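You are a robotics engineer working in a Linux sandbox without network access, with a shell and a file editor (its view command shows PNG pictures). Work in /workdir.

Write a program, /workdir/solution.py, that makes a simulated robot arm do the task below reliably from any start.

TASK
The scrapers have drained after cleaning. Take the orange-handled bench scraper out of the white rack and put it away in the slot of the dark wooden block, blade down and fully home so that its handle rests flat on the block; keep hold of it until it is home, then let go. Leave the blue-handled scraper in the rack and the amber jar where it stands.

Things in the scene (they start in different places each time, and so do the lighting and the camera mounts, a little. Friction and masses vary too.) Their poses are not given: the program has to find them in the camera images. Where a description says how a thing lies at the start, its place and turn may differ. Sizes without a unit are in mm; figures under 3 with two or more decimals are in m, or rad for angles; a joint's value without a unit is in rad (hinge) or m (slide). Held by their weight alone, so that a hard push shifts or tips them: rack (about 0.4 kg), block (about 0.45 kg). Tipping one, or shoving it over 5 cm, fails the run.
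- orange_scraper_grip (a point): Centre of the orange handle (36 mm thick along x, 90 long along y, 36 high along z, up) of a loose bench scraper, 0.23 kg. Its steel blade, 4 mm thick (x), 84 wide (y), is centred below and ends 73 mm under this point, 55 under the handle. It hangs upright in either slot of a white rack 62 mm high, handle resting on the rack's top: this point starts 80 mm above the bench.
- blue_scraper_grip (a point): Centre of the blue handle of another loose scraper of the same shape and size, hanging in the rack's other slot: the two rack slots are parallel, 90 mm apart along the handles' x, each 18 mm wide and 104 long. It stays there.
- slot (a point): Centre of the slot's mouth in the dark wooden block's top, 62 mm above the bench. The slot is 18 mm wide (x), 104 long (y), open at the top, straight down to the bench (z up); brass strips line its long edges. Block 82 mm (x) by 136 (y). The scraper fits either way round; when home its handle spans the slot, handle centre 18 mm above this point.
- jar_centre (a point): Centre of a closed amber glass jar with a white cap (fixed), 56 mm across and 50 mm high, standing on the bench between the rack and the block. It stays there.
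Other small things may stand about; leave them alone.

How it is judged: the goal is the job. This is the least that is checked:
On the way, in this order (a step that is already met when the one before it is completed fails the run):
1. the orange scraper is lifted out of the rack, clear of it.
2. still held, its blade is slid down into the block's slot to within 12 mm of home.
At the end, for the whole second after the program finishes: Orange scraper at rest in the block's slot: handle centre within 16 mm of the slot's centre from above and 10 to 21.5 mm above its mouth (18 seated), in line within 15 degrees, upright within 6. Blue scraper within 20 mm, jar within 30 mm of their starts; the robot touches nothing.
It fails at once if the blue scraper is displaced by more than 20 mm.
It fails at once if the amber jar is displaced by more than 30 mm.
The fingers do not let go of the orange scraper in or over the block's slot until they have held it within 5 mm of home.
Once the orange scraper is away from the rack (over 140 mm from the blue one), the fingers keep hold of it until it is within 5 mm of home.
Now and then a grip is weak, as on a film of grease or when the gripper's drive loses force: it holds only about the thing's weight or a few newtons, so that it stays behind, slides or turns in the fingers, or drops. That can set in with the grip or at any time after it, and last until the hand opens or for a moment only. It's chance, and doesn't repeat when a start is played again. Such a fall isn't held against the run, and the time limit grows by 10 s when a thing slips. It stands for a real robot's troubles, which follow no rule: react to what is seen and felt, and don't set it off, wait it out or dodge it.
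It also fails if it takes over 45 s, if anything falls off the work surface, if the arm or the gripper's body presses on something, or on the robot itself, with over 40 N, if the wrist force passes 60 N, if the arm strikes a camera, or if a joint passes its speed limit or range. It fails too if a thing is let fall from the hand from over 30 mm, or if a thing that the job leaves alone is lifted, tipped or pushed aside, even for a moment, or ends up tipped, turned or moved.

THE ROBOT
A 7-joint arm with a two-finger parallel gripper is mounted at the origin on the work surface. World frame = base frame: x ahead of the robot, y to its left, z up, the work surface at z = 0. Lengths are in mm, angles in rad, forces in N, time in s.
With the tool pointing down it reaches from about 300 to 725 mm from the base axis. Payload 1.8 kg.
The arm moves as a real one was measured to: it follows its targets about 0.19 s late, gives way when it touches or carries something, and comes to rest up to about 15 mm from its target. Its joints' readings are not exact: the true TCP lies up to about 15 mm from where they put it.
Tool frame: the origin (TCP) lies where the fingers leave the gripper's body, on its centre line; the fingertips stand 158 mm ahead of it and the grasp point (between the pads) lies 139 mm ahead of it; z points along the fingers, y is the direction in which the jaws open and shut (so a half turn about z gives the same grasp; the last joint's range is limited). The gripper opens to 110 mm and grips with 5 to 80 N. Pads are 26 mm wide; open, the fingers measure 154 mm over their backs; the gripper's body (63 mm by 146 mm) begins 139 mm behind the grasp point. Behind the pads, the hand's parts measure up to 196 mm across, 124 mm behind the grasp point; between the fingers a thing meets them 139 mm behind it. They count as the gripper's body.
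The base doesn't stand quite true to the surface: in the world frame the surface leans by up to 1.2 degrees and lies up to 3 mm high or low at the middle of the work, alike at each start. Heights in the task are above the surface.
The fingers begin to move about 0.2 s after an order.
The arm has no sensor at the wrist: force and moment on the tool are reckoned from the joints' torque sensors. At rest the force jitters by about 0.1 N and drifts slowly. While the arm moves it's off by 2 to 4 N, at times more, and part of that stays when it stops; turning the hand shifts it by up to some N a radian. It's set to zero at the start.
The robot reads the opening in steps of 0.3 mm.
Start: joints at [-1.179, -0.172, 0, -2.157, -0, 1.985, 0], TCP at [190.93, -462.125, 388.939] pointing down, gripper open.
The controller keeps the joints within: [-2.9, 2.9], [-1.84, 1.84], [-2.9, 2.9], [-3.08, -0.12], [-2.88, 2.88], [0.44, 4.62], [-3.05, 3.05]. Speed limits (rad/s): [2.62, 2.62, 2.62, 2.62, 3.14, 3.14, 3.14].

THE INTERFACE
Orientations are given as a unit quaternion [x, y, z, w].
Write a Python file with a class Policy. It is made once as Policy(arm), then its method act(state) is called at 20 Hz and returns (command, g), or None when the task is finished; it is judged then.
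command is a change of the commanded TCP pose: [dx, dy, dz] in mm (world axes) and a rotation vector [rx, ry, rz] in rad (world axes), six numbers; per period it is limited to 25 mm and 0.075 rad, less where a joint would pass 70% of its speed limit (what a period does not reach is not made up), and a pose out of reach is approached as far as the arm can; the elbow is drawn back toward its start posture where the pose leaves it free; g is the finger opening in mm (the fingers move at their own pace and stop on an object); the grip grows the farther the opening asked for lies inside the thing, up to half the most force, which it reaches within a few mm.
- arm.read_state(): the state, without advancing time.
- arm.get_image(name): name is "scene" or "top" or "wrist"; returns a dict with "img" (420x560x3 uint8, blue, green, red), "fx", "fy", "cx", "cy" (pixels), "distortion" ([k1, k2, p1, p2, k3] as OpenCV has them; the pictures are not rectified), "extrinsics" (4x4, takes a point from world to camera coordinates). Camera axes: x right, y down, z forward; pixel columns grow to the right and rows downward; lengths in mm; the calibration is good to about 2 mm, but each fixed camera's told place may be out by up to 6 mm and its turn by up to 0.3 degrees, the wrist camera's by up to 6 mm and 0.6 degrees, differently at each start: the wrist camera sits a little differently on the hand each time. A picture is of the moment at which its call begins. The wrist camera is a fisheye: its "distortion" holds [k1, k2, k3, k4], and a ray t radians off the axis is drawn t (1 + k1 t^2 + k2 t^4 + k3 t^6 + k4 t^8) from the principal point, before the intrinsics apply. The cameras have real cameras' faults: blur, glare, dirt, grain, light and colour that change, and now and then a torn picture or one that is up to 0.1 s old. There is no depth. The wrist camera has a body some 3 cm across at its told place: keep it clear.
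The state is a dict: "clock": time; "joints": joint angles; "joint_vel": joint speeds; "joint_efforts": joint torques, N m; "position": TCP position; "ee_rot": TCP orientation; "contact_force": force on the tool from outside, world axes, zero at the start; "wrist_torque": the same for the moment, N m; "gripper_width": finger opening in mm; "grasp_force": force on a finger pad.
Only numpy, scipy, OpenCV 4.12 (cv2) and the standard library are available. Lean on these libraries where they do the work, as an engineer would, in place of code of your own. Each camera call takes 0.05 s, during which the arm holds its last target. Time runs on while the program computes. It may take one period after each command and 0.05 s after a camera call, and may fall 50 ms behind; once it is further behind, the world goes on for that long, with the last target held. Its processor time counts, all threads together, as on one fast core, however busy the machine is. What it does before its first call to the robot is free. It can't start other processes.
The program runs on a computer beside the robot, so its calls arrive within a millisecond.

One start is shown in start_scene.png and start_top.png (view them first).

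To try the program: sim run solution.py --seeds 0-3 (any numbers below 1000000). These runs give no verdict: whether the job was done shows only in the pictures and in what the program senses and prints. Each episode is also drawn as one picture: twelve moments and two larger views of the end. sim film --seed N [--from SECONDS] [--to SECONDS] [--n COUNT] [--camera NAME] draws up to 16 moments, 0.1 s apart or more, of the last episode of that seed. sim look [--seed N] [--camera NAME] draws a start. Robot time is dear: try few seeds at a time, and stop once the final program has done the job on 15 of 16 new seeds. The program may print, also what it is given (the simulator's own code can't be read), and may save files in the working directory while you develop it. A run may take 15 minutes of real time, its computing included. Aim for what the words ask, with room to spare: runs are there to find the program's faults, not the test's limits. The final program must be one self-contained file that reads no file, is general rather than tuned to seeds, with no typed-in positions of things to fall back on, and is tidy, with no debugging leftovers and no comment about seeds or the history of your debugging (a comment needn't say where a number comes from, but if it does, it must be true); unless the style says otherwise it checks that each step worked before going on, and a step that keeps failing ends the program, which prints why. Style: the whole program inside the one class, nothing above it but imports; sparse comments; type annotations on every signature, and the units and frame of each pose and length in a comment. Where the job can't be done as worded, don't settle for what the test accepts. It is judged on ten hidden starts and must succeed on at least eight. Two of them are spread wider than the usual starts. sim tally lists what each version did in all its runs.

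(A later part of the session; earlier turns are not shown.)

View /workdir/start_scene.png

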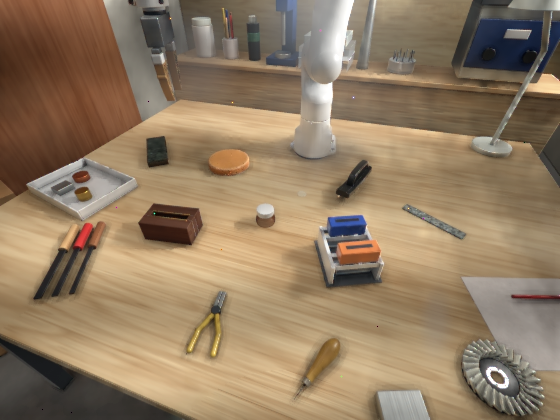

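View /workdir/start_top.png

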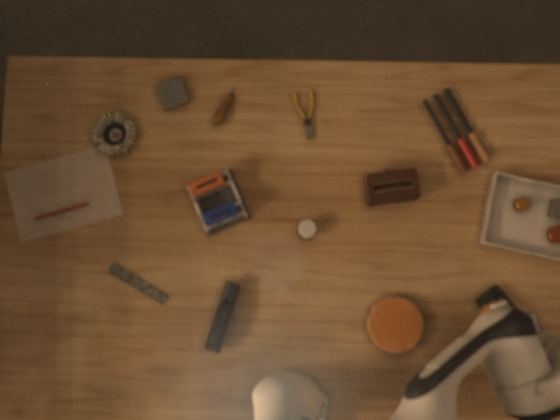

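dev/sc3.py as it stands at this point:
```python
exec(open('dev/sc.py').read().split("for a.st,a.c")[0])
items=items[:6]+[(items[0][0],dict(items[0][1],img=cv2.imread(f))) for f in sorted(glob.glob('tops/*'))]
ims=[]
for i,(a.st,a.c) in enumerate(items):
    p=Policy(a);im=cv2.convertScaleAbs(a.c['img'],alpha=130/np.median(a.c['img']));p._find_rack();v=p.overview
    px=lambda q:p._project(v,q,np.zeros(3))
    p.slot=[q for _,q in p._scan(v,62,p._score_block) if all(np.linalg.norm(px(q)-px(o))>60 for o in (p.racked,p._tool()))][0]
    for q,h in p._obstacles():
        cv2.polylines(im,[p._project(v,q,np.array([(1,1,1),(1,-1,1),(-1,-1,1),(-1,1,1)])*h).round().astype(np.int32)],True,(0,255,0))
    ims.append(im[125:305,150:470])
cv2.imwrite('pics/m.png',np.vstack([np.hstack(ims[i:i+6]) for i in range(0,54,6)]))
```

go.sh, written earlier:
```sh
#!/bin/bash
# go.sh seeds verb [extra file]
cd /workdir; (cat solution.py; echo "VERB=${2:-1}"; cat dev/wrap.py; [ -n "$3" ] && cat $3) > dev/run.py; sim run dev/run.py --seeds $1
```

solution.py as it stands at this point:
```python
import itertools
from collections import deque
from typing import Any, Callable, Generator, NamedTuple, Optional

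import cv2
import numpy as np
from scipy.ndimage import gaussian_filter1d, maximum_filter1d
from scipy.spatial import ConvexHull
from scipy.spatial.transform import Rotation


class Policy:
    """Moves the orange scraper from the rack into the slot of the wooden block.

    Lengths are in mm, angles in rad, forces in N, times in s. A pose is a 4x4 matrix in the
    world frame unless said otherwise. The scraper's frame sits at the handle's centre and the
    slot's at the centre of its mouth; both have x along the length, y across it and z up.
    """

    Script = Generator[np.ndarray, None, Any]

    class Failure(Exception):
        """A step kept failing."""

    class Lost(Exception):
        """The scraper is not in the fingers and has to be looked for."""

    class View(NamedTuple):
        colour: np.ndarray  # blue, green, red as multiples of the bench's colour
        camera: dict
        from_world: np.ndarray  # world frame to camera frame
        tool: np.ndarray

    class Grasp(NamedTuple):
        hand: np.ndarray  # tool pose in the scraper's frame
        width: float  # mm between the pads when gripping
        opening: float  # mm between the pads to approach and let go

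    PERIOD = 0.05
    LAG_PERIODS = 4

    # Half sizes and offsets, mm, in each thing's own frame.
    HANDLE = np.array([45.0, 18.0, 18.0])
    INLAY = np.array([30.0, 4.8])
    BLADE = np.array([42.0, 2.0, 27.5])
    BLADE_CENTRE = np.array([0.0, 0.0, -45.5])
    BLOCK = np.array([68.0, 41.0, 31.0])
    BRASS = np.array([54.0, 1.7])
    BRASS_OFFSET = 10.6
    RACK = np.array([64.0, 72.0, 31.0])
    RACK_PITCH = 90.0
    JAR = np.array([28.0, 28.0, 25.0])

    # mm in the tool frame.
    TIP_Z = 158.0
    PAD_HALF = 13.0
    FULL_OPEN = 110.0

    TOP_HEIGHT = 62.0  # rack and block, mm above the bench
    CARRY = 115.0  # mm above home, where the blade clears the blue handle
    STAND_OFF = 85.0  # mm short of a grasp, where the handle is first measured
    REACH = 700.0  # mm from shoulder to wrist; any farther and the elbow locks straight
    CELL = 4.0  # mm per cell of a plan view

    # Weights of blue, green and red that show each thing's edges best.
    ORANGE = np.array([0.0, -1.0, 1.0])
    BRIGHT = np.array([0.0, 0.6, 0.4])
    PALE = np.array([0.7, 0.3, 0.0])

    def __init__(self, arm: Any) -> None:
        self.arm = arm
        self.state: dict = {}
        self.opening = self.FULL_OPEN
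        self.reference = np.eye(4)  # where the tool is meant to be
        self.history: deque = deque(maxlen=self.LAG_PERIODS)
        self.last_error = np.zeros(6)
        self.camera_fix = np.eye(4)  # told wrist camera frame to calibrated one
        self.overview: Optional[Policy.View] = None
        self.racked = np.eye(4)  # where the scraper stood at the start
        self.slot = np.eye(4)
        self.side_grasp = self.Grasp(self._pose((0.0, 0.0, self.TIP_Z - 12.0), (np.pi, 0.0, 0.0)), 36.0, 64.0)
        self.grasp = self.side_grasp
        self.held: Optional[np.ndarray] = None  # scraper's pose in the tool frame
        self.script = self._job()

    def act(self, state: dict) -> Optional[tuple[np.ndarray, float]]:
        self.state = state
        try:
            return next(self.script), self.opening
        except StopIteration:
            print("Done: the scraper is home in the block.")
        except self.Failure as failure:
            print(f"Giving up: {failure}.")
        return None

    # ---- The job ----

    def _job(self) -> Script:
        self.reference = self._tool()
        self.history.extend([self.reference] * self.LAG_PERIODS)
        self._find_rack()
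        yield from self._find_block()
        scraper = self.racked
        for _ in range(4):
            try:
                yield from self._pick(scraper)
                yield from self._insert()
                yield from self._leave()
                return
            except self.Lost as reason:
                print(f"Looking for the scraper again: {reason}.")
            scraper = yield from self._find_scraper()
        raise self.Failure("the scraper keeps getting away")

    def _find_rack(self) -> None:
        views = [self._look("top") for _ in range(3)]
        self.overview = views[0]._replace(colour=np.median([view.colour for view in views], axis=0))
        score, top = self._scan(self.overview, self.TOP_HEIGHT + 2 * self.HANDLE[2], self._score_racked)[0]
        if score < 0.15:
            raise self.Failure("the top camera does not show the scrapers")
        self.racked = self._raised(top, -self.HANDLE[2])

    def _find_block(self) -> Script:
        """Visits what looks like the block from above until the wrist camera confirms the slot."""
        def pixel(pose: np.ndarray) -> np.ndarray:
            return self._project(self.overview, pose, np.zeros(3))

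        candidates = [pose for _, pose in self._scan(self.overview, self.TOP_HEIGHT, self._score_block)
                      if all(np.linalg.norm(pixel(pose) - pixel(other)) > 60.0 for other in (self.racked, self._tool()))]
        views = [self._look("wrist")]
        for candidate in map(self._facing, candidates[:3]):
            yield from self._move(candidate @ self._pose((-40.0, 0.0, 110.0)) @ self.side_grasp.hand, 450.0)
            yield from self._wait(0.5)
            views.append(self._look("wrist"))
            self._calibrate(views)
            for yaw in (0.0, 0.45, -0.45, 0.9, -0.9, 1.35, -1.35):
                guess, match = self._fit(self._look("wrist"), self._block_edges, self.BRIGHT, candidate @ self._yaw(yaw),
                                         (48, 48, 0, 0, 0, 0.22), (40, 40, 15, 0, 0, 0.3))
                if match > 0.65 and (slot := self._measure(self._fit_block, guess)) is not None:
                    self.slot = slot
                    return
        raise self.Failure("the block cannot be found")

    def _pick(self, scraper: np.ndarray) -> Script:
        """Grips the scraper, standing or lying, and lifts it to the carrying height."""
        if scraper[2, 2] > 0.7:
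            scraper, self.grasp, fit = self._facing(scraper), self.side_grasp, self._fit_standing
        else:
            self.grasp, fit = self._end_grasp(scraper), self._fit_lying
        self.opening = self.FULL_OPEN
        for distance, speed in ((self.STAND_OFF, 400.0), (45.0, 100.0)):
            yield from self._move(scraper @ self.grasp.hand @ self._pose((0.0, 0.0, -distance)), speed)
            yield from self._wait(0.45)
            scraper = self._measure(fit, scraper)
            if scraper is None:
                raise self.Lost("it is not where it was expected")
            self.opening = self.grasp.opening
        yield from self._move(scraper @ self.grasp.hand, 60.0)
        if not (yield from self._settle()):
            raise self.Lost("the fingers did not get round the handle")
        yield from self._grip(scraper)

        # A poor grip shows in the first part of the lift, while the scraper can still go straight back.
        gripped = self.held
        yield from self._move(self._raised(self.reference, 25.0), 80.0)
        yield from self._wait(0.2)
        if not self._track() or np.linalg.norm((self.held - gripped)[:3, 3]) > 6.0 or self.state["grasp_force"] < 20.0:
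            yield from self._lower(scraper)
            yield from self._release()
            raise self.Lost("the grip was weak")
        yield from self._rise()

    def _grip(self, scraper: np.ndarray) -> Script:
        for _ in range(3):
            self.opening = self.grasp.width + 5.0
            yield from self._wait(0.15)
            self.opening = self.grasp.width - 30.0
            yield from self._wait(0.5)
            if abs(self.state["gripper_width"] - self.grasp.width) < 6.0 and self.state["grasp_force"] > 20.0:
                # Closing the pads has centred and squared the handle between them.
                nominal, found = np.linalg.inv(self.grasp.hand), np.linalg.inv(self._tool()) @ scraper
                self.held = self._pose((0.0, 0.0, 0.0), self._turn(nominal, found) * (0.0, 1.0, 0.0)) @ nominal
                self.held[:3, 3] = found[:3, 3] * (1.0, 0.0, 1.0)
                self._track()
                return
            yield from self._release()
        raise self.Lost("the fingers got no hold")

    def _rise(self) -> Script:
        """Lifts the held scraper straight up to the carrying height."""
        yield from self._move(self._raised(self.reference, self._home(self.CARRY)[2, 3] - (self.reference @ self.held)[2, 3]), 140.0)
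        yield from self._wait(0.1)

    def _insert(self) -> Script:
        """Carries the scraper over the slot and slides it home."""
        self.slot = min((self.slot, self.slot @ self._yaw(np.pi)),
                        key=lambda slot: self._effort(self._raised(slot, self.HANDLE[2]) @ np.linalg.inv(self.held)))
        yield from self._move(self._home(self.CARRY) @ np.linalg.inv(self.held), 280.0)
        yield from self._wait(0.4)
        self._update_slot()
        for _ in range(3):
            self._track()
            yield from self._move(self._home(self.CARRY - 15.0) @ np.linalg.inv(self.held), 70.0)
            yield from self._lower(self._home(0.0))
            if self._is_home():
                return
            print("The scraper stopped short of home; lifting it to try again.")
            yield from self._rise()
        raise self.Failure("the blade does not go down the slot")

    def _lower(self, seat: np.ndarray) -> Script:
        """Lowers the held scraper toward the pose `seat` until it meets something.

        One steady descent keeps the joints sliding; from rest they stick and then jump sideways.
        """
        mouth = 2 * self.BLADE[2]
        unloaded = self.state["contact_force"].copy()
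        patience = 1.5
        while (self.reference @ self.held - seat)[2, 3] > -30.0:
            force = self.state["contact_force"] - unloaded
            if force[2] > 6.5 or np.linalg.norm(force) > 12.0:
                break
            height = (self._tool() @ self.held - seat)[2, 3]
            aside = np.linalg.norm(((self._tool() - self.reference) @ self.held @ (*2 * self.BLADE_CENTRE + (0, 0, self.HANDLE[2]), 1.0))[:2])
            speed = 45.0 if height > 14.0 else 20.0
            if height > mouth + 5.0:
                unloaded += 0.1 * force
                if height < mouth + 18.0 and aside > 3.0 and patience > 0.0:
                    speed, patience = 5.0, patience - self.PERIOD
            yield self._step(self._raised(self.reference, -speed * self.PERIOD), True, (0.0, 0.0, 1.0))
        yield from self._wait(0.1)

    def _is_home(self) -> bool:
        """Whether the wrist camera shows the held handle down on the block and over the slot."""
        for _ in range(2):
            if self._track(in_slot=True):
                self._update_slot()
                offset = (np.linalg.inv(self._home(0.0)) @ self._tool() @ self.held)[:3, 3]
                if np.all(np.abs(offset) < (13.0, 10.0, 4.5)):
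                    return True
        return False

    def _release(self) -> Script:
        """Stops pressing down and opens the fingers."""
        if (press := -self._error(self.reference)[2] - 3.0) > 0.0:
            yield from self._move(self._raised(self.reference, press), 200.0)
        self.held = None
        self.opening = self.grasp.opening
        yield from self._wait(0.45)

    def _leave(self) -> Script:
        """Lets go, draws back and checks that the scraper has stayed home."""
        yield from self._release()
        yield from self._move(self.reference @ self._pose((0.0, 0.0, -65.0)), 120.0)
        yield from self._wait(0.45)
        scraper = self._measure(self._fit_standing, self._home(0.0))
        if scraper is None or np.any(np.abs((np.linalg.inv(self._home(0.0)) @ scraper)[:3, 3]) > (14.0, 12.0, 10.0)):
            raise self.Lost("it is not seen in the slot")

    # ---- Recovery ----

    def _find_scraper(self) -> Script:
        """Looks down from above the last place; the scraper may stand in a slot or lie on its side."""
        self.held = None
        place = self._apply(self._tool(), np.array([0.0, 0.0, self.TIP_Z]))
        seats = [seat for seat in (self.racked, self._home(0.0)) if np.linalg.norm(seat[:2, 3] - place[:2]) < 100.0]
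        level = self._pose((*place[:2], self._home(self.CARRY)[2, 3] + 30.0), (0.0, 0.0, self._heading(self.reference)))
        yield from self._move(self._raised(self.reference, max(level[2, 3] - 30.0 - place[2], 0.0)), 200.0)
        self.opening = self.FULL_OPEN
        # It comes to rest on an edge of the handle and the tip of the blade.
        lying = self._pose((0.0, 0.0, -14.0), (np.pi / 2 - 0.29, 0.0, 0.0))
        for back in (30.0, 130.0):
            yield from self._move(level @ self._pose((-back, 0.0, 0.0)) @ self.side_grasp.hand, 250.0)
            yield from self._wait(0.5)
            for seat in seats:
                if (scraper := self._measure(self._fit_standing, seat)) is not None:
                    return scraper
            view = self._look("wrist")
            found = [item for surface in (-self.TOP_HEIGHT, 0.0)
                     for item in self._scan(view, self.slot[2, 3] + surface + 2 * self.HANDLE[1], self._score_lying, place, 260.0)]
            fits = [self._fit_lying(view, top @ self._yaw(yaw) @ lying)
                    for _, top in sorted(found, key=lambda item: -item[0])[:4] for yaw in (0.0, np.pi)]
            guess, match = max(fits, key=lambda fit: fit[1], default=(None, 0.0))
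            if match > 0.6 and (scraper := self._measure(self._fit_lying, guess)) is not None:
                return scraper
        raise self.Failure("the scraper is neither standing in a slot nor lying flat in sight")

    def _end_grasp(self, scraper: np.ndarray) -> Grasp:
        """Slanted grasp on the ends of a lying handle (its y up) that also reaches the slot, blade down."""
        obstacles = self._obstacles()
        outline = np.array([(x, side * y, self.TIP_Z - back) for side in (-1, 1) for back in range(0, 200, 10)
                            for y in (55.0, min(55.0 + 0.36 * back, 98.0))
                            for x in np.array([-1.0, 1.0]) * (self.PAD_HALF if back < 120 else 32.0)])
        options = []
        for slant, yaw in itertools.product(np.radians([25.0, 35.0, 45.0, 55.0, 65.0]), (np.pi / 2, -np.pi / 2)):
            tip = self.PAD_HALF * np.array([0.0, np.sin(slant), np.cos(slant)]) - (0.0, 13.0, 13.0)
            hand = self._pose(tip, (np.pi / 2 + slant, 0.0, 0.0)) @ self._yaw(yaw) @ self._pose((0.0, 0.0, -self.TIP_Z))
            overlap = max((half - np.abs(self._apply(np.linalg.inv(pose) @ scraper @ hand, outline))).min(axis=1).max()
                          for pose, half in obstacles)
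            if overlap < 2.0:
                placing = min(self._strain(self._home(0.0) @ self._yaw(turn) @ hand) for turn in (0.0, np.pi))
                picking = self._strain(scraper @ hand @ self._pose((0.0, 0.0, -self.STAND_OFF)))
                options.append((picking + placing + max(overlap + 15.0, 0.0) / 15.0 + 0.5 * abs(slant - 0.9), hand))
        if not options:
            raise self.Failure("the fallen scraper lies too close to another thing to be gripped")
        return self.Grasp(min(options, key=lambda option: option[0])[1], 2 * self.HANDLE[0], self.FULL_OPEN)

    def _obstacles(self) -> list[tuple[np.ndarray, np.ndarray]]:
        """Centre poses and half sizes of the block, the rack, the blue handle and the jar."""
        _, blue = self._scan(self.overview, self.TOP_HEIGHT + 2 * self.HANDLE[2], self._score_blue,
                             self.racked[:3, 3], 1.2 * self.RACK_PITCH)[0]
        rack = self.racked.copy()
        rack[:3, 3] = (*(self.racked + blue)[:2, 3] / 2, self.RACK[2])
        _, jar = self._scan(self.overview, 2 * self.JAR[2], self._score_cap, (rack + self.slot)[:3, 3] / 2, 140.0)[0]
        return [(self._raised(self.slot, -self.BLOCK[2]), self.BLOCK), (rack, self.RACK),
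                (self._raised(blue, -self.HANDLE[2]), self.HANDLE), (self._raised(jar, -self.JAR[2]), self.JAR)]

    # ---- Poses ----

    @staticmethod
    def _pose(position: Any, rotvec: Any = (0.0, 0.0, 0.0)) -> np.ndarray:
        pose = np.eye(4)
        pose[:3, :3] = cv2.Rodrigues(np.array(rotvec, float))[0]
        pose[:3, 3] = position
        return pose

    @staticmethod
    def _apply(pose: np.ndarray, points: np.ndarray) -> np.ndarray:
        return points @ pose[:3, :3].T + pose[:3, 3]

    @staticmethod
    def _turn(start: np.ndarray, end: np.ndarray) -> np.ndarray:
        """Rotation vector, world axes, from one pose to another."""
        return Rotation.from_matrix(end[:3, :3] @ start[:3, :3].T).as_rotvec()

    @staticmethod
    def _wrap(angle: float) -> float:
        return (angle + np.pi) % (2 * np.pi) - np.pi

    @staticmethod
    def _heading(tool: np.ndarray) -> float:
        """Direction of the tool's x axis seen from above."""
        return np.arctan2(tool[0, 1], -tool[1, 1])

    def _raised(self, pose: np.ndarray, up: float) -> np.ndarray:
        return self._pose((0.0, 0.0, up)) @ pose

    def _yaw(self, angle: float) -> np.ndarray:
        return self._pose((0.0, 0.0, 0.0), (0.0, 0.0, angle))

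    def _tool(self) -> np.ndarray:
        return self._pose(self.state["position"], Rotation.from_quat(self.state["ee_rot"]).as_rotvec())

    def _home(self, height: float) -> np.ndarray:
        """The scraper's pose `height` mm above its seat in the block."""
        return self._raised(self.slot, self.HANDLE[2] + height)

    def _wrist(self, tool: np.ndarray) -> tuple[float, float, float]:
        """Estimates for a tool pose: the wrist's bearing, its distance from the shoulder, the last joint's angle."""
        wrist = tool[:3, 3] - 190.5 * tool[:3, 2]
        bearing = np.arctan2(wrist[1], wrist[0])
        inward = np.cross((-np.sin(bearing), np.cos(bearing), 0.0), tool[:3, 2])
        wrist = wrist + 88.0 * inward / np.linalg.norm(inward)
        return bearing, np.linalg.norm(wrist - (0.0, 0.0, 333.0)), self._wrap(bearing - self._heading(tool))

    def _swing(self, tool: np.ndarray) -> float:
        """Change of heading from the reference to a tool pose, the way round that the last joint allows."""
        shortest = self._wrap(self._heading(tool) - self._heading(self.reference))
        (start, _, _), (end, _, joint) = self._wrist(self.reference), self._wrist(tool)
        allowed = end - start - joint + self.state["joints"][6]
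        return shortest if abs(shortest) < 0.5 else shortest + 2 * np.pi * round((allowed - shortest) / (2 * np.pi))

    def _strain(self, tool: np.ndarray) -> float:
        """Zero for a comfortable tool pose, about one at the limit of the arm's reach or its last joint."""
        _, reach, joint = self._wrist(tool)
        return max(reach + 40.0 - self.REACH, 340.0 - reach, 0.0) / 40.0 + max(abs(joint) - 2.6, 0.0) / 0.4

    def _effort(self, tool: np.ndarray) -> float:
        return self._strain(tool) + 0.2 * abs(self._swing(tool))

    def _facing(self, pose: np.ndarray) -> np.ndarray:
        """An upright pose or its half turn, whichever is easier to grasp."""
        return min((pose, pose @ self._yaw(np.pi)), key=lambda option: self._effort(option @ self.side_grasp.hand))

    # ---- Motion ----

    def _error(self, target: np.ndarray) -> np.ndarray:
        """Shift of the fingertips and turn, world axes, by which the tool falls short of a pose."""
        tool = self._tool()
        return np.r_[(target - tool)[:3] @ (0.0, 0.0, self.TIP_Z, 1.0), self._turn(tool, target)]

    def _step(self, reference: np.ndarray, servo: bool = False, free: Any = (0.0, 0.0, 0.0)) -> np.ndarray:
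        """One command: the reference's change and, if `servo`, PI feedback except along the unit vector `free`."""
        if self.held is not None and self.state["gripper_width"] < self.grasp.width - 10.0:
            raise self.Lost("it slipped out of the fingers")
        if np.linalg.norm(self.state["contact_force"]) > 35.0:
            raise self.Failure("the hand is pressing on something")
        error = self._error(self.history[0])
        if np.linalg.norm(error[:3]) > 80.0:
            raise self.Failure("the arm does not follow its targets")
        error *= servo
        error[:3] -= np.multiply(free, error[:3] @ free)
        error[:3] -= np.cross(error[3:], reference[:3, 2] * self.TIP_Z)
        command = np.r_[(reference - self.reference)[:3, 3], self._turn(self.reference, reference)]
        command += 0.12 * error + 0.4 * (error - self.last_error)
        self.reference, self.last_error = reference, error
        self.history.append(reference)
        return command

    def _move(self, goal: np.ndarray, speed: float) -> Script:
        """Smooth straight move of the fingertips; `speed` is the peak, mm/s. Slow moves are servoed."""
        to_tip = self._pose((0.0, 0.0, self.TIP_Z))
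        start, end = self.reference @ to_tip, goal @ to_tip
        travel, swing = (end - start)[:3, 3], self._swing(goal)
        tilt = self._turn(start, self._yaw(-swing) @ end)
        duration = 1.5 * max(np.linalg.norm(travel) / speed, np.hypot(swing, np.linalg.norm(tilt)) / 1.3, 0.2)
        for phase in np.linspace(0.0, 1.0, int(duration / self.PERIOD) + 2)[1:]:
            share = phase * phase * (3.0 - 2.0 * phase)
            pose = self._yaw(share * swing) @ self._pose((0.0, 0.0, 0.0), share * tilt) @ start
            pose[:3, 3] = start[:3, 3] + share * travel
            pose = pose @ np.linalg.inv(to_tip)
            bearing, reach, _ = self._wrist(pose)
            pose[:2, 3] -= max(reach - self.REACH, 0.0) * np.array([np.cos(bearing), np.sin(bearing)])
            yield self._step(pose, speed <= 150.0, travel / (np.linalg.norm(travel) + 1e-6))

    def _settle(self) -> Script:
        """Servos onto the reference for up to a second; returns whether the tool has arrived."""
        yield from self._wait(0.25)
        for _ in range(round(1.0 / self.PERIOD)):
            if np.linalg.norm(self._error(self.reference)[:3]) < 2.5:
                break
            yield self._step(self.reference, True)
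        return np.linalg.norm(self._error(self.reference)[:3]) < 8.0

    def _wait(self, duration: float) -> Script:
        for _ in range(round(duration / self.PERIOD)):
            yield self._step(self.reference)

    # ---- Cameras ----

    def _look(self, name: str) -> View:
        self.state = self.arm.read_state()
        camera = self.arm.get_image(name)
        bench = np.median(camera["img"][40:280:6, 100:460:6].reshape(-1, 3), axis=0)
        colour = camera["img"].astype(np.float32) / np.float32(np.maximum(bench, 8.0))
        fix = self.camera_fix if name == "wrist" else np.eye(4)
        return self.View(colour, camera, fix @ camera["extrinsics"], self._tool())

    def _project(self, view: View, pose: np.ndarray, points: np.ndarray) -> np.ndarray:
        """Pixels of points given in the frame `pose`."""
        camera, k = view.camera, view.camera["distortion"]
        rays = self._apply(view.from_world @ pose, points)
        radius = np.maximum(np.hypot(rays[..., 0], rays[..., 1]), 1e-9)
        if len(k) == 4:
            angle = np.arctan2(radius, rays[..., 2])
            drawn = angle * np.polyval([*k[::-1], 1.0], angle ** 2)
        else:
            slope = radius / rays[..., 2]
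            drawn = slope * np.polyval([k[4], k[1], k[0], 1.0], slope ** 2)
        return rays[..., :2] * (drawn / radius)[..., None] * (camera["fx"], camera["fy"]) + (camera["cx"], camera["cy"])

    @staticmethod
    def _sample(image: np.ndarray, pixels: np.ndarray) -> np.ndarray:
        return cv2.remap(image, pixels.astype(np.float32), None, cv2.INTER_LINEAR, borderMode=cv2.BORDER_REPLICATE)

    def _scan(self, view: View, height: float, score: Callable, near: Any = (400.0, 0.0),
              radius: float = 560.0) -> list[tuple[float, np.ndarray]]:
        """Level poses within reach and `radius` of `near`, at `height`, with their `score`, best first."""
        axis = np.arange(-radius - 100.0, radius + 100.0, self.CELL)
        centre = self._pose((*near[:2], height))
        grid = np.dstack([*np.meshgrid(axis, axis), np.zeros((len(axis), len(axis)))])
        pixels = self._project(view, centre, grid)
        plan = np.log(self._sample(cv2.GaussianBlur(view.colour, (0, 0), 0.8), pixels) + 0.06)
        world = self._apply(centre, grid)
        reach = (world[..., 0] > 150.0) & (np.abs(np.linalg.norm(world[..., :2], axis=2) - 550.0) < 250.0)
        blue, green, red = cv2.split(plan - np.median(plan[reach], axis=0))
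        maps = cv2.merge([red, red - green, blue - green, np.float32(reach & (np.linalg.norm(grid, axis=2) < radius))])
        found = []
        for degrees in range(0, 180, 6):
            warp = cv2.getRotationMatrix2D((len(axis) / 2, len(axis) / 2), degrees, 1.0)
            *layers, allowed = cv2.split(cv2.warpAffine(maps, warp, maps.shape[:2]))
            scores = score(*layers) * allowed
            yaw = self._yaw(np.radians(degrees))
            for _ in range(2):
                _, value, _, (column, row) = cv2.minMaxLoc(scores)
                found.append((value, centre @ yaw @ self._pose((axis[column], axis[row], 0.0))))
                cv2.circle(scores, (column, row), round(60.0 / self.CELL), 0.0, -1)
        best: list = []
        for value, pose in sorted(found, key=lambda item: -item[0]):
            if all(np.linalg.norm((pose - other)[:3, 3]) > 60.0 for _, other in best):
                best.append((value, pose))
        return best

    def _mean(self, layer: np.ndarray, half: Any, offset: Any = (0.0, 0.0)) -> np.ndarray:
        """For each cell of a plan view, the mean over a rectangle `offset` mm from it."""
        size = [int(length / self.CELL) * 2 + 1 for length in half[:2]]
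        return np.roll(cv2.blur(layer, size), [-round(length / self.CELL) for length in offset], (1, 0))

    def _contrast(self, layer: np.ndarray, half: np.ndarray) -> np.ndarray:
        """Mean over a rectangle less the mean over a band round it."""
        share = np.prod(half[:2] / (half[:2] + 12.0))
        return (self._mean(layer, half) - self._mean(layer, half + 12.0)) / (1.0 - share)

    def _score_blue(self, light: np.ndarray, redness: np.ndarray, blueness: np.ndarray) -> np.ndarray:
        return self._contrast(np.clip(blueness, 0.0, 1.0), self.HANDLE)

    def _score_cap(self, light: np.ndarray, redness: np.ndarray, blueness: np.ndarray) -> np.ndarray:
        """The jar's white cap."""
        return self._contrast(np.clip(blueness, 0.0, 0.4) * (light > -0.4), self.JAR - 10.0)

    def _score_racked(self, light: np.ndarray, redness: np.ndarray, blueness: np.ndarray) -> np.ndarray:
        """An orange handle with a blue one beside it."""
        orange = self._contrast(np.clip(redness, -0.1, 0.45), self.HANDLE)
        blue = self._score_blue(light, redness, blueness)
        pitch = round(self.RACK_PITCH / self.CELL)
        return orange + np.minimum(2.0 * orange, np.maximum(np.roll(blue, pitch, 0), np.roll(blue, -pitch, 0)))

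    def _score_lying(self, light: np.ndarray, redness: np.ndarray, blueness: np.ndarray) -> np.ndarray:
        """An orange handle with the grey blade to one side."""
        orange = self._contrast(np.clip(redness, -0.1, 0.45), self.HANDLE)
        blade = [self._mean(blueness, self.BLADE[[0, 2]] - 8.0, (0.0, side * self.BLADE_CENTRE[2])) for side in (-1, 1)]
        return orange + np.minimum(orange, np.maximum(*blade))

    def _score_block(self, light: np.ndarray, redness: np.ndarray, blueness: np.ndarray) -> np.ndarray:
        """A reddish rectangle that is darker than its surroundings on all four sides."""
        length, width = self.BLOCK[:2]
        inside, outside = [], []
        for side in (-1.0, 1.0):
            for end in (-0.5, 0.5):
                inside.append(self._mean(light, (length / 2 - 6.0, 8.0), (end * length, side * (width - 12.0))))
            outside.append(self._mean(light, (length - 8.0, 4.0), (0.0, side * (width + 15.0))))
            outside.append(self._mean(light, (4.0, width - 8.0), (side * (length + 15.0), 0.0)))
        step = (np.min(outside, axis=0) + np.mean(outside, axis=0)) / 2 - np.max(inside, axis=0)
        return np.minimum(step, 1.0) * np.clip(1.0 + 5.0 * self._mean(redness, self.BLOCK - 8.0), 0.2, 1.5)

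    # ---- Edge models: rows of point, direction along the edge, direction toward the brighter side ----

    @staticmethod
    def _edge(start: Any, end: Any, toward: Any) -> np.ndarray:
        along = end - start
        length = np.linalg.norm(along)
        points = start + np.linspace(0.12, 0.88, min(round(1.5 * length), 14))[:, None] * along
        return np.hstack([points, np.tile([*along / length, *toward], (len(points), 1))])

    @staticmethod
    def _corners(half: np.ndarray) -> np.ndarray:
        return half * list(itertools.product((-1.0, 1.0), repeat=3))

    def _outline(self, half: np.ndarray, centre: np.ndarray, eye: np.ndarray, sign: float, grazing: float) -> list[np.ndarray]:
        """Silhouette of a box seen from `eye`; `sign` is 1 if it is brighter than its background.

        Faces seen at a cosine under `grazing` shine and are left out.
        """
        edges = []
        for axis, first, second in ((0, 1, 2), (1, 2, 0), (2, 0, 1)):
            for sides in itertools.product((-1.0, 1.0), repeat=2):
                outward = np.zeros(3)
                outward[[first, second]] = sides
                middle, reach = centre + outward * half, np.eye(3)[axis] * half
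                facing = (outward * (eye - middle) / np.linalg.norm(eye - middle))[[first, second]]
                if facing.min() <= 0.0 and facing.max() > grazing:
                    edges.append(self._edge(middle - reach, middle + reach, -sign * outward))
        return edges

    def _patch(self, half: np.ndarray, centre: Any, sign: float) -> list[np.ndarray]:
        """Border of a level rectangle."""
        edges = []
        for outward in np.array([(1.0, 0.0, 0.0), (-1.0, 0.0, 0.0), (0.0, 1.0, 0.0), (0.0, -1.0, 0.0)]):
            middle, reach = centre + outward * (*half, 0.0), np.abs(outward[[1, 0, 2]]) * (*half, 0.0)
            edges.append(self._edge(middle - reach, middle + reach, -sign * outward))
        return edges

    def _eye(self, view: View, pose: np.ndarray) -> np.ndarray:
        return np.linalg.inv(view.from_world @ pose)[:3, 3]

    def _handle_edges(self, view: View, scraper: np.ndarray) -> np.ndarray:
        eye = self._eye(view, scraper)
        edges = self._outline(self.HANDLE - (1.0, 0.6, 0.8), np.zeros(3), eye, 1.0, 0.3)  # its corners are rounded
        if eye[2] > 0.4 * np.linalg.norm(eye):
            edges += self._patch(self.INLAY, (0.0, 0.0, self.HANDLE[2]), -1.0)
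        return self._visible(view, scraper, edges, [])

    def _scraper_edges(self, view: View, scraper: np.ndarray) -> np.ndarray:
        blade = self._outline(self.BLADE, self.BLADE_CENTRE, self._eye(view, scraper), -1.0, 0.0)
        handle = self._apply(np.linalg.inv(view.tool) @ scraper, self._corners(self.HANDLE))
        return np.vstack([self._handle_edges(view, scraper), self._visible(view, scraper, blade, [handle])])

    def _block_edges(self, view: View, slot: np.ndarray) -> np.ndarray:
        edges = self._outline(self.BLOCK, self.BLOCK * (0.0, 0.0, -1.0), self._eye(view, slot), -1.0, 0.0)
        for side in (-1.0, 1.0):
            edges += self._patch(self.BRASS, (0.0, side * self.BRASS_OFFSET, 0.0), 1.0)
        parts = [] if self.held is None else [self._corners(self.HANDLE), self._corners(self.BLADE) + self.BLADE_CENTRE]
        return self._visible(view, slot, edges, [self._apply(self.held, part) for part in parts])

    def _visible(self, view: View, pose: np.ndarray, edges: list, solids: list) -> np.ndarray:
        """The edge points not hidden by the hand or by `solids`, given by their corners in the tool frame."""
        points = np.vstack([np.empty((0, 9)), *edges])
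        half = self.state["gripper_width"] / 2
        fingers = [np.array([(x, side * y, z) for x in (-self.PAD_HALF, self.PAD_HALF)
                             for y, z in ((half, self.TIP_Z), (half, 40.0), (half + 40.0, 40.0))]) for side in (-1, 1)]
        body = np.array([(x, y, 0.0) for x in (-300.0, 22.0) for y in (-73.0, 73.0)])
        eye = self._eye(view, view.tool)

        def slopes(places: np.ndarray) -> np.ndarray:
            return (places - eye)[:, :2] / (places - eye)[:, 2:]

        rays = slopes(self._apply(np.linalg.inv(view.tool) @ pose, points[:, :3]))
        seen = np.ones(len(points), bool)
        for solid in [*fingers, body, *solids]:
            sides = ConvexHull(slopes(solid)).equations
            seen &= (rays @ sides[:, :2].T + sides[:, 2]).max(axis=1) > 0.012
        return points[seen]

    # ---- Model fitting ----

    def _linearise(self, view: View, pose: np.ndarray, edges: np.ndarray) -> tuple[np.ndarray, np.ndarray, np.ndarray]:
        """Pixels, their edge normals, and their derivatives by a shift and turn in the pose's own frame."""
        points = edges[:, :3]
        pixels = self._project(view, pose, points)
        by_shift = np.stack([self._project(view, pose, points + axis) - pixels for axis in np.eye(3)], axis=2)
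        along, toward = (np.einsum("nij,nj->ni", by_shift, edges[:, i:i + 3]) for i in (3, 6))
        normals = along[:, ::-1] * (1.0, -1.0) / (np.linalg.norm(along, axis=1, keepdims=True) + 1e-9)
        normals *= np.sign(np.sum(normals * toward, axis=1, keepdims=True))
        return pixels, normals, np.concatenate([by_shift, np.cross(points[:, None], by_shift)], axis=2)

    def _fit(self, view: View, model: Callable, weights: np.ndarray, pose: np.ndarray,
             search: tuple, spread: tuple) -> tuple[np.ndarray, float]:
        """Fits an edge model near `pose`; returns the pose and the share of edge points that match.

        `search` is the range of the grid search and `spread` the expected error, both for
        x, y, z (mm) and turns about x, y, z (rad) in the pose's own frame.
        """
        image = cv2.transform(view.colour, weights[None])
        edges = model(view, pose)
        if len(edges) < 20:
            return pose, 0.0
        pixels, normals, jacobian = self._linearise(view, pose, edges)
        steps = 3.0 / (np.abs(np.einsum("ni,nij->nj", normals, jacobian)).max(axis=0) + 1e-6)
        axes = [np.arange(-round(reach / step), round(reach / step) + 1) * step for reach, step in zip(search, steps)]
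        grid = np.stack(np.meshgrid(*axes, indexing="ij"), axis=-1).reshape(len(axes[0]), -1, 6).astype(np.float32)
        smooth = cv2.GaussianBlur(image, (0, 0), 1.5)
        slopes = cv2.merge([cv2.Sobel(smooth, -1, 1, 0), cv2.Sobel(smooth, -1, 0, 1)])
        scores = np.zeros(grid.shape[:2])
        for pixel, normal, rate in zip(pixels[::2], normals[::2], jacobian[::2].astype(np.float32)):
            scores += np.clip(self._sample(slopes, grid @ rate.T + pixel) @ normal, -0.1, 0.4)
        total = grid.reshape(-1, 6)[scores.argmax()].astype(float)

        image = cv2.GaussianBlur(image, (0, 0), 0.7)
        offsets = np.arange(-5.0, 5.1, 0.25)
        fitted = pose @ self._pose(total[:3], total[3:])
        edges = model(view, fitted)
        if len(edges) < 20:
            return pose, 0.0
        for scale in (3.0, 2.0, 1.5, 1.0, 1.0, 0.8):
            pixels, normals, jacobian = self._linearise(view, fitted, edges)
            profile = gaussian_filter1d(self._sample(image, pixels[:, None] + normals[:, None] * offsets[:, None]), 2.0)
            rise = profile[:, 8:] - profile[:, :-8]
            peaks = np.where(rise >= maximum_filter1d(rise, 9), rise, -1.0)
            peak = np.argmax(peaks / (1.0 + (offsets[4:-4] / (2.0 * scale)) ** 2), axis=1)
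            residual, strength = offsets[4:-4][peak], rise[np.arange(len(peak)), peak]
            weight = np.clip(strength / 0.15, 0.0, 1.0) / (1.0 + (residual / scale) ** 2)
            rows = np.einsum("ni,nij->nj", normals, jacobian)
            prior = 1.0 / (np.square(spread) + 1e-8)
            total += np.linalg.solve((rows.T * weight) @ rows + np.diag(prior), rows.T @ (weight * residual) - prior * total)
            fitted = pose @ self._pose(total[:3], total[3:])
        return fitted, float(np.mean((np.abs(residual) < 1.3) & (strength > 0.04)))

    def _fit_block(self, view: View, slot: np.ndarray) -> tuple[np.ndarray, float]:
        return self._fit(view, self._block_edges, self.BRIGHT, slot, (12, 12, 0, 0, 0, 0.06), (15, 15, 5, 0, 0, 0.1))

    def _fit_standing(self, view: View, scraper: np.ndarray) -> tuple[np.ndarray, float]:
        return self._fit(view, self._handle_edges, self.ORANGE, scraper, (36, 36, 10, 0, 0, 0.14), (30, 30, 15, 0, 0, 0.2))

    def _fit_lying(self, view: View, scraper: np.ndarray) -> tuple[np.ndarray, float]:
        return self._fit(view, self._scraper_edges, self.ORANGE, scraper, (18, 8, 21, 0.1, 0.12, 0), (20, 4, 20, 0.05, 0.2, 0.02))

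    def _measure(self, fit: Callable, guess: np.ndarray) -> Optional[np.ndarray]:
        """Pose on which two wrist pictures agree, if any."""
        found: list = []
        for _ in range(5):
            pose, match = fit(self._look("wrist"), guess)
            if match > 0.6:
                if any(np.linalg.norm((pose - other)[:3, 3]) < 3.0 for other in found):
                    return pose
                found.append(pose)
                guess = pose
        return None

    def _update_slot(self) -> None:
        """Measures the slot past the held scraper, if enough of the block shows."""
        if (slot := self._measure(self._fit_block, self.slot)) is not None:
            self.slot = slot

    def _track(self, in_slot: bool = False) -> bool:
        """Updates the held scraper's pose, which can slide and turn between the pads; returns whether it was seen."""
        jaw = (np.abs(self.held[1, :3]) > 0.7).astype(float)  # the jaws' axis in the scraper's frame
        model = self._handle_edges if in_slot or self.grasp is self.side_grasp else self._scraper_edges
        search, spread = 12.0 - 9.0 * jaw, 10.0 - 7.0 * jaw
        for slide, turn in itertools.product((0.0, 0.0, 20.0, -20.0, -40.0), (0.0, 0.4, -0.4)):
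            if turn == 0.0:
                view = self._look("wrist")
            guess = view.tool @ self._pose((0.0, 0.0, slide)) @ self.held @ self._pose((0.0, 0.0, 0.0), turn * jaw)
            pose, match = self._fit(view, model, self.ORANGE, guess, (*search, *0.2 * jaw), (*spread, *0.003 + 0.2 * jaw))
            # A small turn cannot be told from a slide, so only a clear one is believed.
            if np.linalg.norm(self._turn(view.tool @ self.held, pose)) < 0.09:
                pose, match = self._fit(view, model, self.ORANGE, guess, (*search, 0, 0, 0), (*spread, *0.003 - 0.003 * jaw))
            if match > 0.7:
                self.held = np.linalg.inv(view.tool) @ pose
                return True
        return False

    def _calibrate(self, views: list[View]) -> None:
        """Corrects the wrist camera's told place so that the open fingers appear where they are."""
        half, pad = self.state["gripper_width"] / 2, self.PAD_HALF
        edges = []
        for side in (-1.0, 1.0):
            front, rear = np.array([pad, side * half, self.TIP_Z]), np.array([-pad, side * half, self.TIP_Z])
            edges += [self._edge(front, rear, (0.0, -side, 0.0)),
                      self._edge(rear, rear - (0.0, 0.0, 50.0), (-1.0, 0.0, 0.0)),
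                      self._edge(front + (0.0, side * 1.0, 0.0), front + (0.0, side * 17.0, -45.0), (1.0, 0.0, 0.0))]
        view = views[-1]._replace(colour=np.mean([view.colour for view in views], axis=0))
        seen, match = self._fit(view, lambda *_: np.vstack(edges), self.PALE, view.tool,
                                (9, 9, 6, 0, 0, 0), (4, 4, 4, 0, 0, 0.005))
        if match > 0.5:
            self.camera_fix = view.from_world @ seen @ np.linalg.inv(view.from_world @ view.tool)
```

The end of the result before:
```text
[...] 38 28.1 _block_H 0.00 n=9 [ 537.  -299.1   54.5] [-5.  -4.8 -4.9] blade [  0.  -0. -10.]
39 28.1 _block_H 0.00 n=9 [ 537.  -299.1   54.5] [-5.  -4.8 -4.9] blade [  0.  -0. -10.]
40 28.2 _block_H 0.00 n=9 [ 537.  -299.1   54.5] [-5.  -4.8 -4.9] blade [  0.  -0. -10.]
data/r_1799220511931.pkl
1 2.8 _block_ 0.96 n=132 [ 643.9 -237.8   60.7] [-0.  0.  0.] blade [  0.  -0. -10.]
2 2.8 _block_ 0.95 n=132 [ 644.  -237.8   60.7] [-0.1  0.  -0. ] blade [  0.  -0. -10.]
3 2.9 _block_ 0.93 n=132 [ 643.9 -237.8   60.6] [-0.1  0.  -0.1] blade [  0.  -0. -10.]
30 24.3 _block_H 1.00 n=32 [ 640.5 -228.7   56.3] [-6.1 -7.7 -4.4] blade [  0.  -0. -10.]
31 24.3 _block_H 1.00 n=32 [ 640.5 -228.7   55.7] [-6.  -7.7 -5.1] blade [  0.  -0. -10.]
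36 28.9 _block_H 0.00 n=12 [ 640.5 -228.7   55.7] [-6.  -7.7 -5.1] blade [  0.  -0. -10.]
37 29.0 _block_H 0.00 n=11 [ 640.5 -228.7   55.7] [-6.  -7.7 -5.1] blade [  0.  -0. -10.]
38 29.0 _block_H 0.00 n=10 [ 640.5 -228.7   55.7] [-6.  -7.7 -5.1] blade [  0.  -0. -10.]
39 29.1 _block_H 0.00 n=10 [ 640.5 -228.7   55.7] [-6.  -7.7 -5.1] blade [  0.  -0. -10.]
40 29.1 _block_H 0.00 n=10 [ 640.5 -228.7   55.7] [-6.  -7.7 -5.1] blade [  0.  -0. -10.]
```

```bash
cd /workdir; python3 - <<'E'
s=open('solution.py').read()
def rep(a,b):
    global s
    assert s.count(a)==1,(s.count(a),a)
    s=s.replace(a,b)
rep("/ 2, 140.0)[0]","/ 2, 200.0)[0]")
rep("np.hypot(swing, np.linalg.norm(tilt)) / 1.3, 0.2)","abs(swing) / 1.3, np.linalg.norm(tilt) / 0.5, 0.2)")
rep('''    def _settle(self) -> Script:
        """Servos onto the reference for up to a second; returns whether the tool has arrived."""
        yield from self._wait(0.25)
        for _ in range(round(1.0 / self.PERIOD)):
            if np.linalg.norm(self._error(self.reference)[:3]) < 2.5:
                break
            yield self._step(self.reference, True)
        return np.linalg.norm(self._error(self.reference)[:3]) < 8.0
''','''    def _go(self, goal: np.ndarray, speed: float, tolerance: float = 20.0) -> Script:
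        """Moves, comes to rest and servos to within `tolerance` mm if it can; returns the mm still missing."""
        yield from self._move(goal, speed)
        yield from self._wait(0.4)
        if np.linalg.norm(self._error(self.reference)[:3]) > tolerance:
            for _ in range(round(1.2 / self.PERIOD)):
                yield self._step(self.reference, True)
                if np.linalg.norm(self._error(self.reference)[:3]) < min(tolerance, 6.0):
                    break
            yield from self._wait(0.2)
        return np.linalg.norm(self._error(goal)[:3])
''')
rep('''            yield from self._move(candidate @ self._pose((-40.0, 0.0, 110.0)) @ self.side_grasp.hand, 450.0)
            yield from self._wait(0.5)
''','''            yield from self._go(candidate @ self._pose((-40.0, 0.0, 110.0)) @ self.side_grasp.hand, 450.0)
''')
rep('''            yield from self._move(scraper @ self.grasp.hand @ self._pose((0.0, 0.0, -distance)), speed)
            yield from self._wait(0.45)
''','''            yield from self._go(scraper @ self.grasp.hand @ self._pose((0.0, 0.0, -distance)), speed)
''')
rep('''        yield from self._move(scraper @ self.grasp.hand, 60.0)
        if not (yield from self._settle()):
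''','''        if (yield from self._go(scraper @ self.grasp.hand, 60.0, 2.5)) > 8.0:
''')
rep('''        yield from self._move(self._home(self.CARRY) @ np.linalg.inv(self.held), 280.0)
        yield from self._wait(0.4)
        self._update_slot()
        for _ in range(3):
            self._track()
''','''        if (yield from self._go(self._home(self.CARRY) @ np.linalg.inv(self.held), 280.0)) > 40.0:
            raise self.Failure("the slot is out of reach with this grasp")
        self._track()
        self._update_slot()
        for _ in range(3):
''')
rep('''            yield from self._rise()
        raise''','''            yield from self._rise()
            self._track()
        raise''')
rep('''        yield from self._move(self.reference @ self._pose((0.0, 0.0, -65.0)), 120.0)
        yield from self._wait(0.45)
''','''        yield from self._go(self.reference @ self._pose((0.0, 0.0, -65.0)), 120.0)
''')
rep('''            yield from self._move(level @ self._pose((-back, 0.0, 0.0)) @ self.side_grasp.hand, 250.0)
            yield from self._wait(0.5)
''','''            yield from self._go(level @ self._pose((-back, 0.0, 0.0)) @ self.side_grasp.hand, 250.0)
''')
open('solution.py','w').write(s)
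E
python3 dev/sc3.py
cat > dev/dr.sh <<'E'
#!/bin/bash
# dr.sh seeds method delay duration [opening]
cd /workdir; cat > dev/drop.py <<F
_B2=Policy
class Policy(_B2):
    t0=None
    def $2(s,*a):
        if s.t0 is None: s.t0=s.state['clock']
        return (yield from super().$2(*a))
    def act(s,st):
        r=super().act(st)
        if r is not None and s.t0 is not None and $3<st['clock']-s.t0<$3+$4 and r[1]<30: return r[0],${5:-42.}
        return r
F
echo "=== $@"; dev/go.sh $1 0 dev/drop.py | grep -v "printed\|obst\|weak:"
E
chmod +x dev/dr.sh; mv data/r_* old/
dev/dr.sh 14 _grip 0.7 1.2 37; dev/dr.sh 15 _rise 0.5 0.4; dev/dr.sh 16 _lower 0.9 0.4; dev/dr.sh 17-18 _insert 1.2 0.4
```

View /workdir/pics/m.png

```text
=== 14 _grip 0.7 1.2 37
seed 14: ran (28.74 s, 0.14 s of it while the program computed)
  peaks (forces smoothed over 0.04 s; joint_speed as a share of its limit): {'wrist_N': 8.01, 'joint_speed': 0.37}
    9.9 LOWER entry [-1.   6.  -0.4] max [1.1 6.2] end [-0.8  0.8 -1.2] F [-1.   0.5  4.9] grip 40 held [ -0.9   0.5 163.7]
    Looking for the scraper again: the grip was weak.
    25.1 LOWER entry [-0.2  0.1 56.7] max [0.6 0.9] end [-0.1  0.8 -3.8] F [-2.5  1.1  7.4] grip 40 held [ -1.8   0.2 148.9]
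       home True [3.8 2.4 0.1]
    Done: the scraper is home in the block.
    min match 0.86 final [6.1 3.3 4.5] qmax [1.2 0.7 0.4 2.2 0.1 2.1 1.6]
    data/r_1799220724124.pkl
seed 14 drawn, picture: /workdir/pics/film_30_14.png
1 run
=== 15 _rise 0.5 0.4
seed 15: ran (28.52 s, 0.37 s of it while the program computed)
  peaks (forces smoothed over 0.04 s; joint_speed as a share of its limit): {'wrist_N': 8.99, 'joint_speed': 0.46}
    Looking for the scraper again: it slipped out of the fingers.
    24.9 LOWER entry [-1.   0.2 57.9] max [2.2 1.4] end [-0.2  1.4 -1.6] F [-1.7  1.3  7.9] grip 40 held [  0.6   0.1 148. ]
       home True [ 1.1  2.3 -0.4]
    Done: the scraper is home in the block.
    min match 0.96 final [2.  3.  0.9] qmax [1.2 0.4 0.5 2.2 0.1 2.3 2.7]
    data/r_1799220801448.pkl
seed 15 drawn, picture: /workdir/pics/film_31_15.png
1 run
=== 16 _lower 0.9 0.4
seed 16: ran (30.27 s, 0.27 s of it while the program computed)
  peaks (forces smoothed over 0.04 s; joint_speed as a share of its limit): {'wrist_N': 7.28, 'joint_speed': 0.4}
    Looking for the scraper again: it slipped out of the fingers.
    26.6 LOWER entry [ 0.5 -1.1 57.8] max [1.3 1.1] end [ 1.3  0.2 -4.7] F [-3.7  0.1  7.5] grip 40 held [ -1.1  -0.3 149.9]
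       home True [ 4.4 -0.5  1. ]
    Done: the scraper is home in the block.
    min match 0.80 final [ 5.5 -0.4  1.3] qmax [1.2 0.4 0.5 2.3 0.1 2.3 2.2]
    data/r_1799220876473.pkl
seed 16 drawn, picture: /workdir/pics/film_32_16.png
1 run
=== 17-18 _insert 1.2 0.4
seed 17: ran (39.89 s, 0.54 s of it while the program computed)
  peaks (forces smoothed over 0.04 s; joint_speed as a share of its limit): {'wrist_N': 5.48, 'joint_speed': 0.47}
    Looking for the scraper again: it slipped out of the fingers.
    END [595.2 -94.1  14.6] blade [-0.9  0.1 -0.3] toolz [-4.4  0.7 -9. ] toolx [ 8.9 -1.3 -4.4] [ -0.2 675.9  -0. ] [array([ -0.3, 759.8,   2.8]), array([ -0.7, 331.1,  -0.7])]
    30.0 LOWER entry [-1.1  2.  57.1] max [2.  3.6] end [-2.  -3.6 -0.6] F [-1.8 -0.6  5.6] grip 40 held [ -1.8  -0.4 155.5]
       home False [-2.1 -7.2 -8.3]
    The scraper stopped short of home; lifting it to try again.
    36.3 LOWER entry [-0.4  0.7 56.4] max [1.9 3.5] end [-1.9 -3.5 -9.3] F [-3.3 -0.3  5.5] grip 40 held [ -1.9  -0.4 155.6]
       home True [-5.2 -0.3  1.1]
    Done: the scraper is home in the block.
    min match 0.24 final [-6.7 -0.3  2.6] qmax [1.2 1.  0.5 2.6 1.8 2.8 2.3]
    data/r_1799220956983.pkl
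seed 18: ran (35.32 s, 0.52 s of it while the program computed)
  peaks (forces smoothed over 0.04 s; joint_speed as a share of its limit): {'wrist_N': 5.48, 'joint_speed': 0.49}
    Looking for the scraper again: it slipped out of the fingers.
    END [645.5  48.6  17.4] blade [-0.9 -0.3 -0.3] toolz [-1.  -0.3 -9.9] toolx [ 9.4  3.3 -1.1] [  0.1 598.9  -0.2] [array([ -0.1, 883.8,   2.8]), array([ -0.6, 390.7,  -0.9])]
    31.6 LOWER entry [ 0.5 -0.2 57.7] max [1.2 3.2] end [-0.8 -3.2 -1.6] F [ 1.4 -3.4  5.5] grip 40 held [ -2.8  -0.2 151.3]
       home True [-1.2 -2.5 -1.1]
    Done: the scraper is home in the block.
    min match 0.00 final [-1.5 -2.7 -1.6] qmax [1.2 0.6 0.5 2.6 2.2 2.8 2.8]
    data/r_1799220945166.pkl
seed 17 drawn, picture: /workdir/pics/film_34_17.png
seed 18 drawn, picture: /workdir/pics/film_34_18.png
2 run
```

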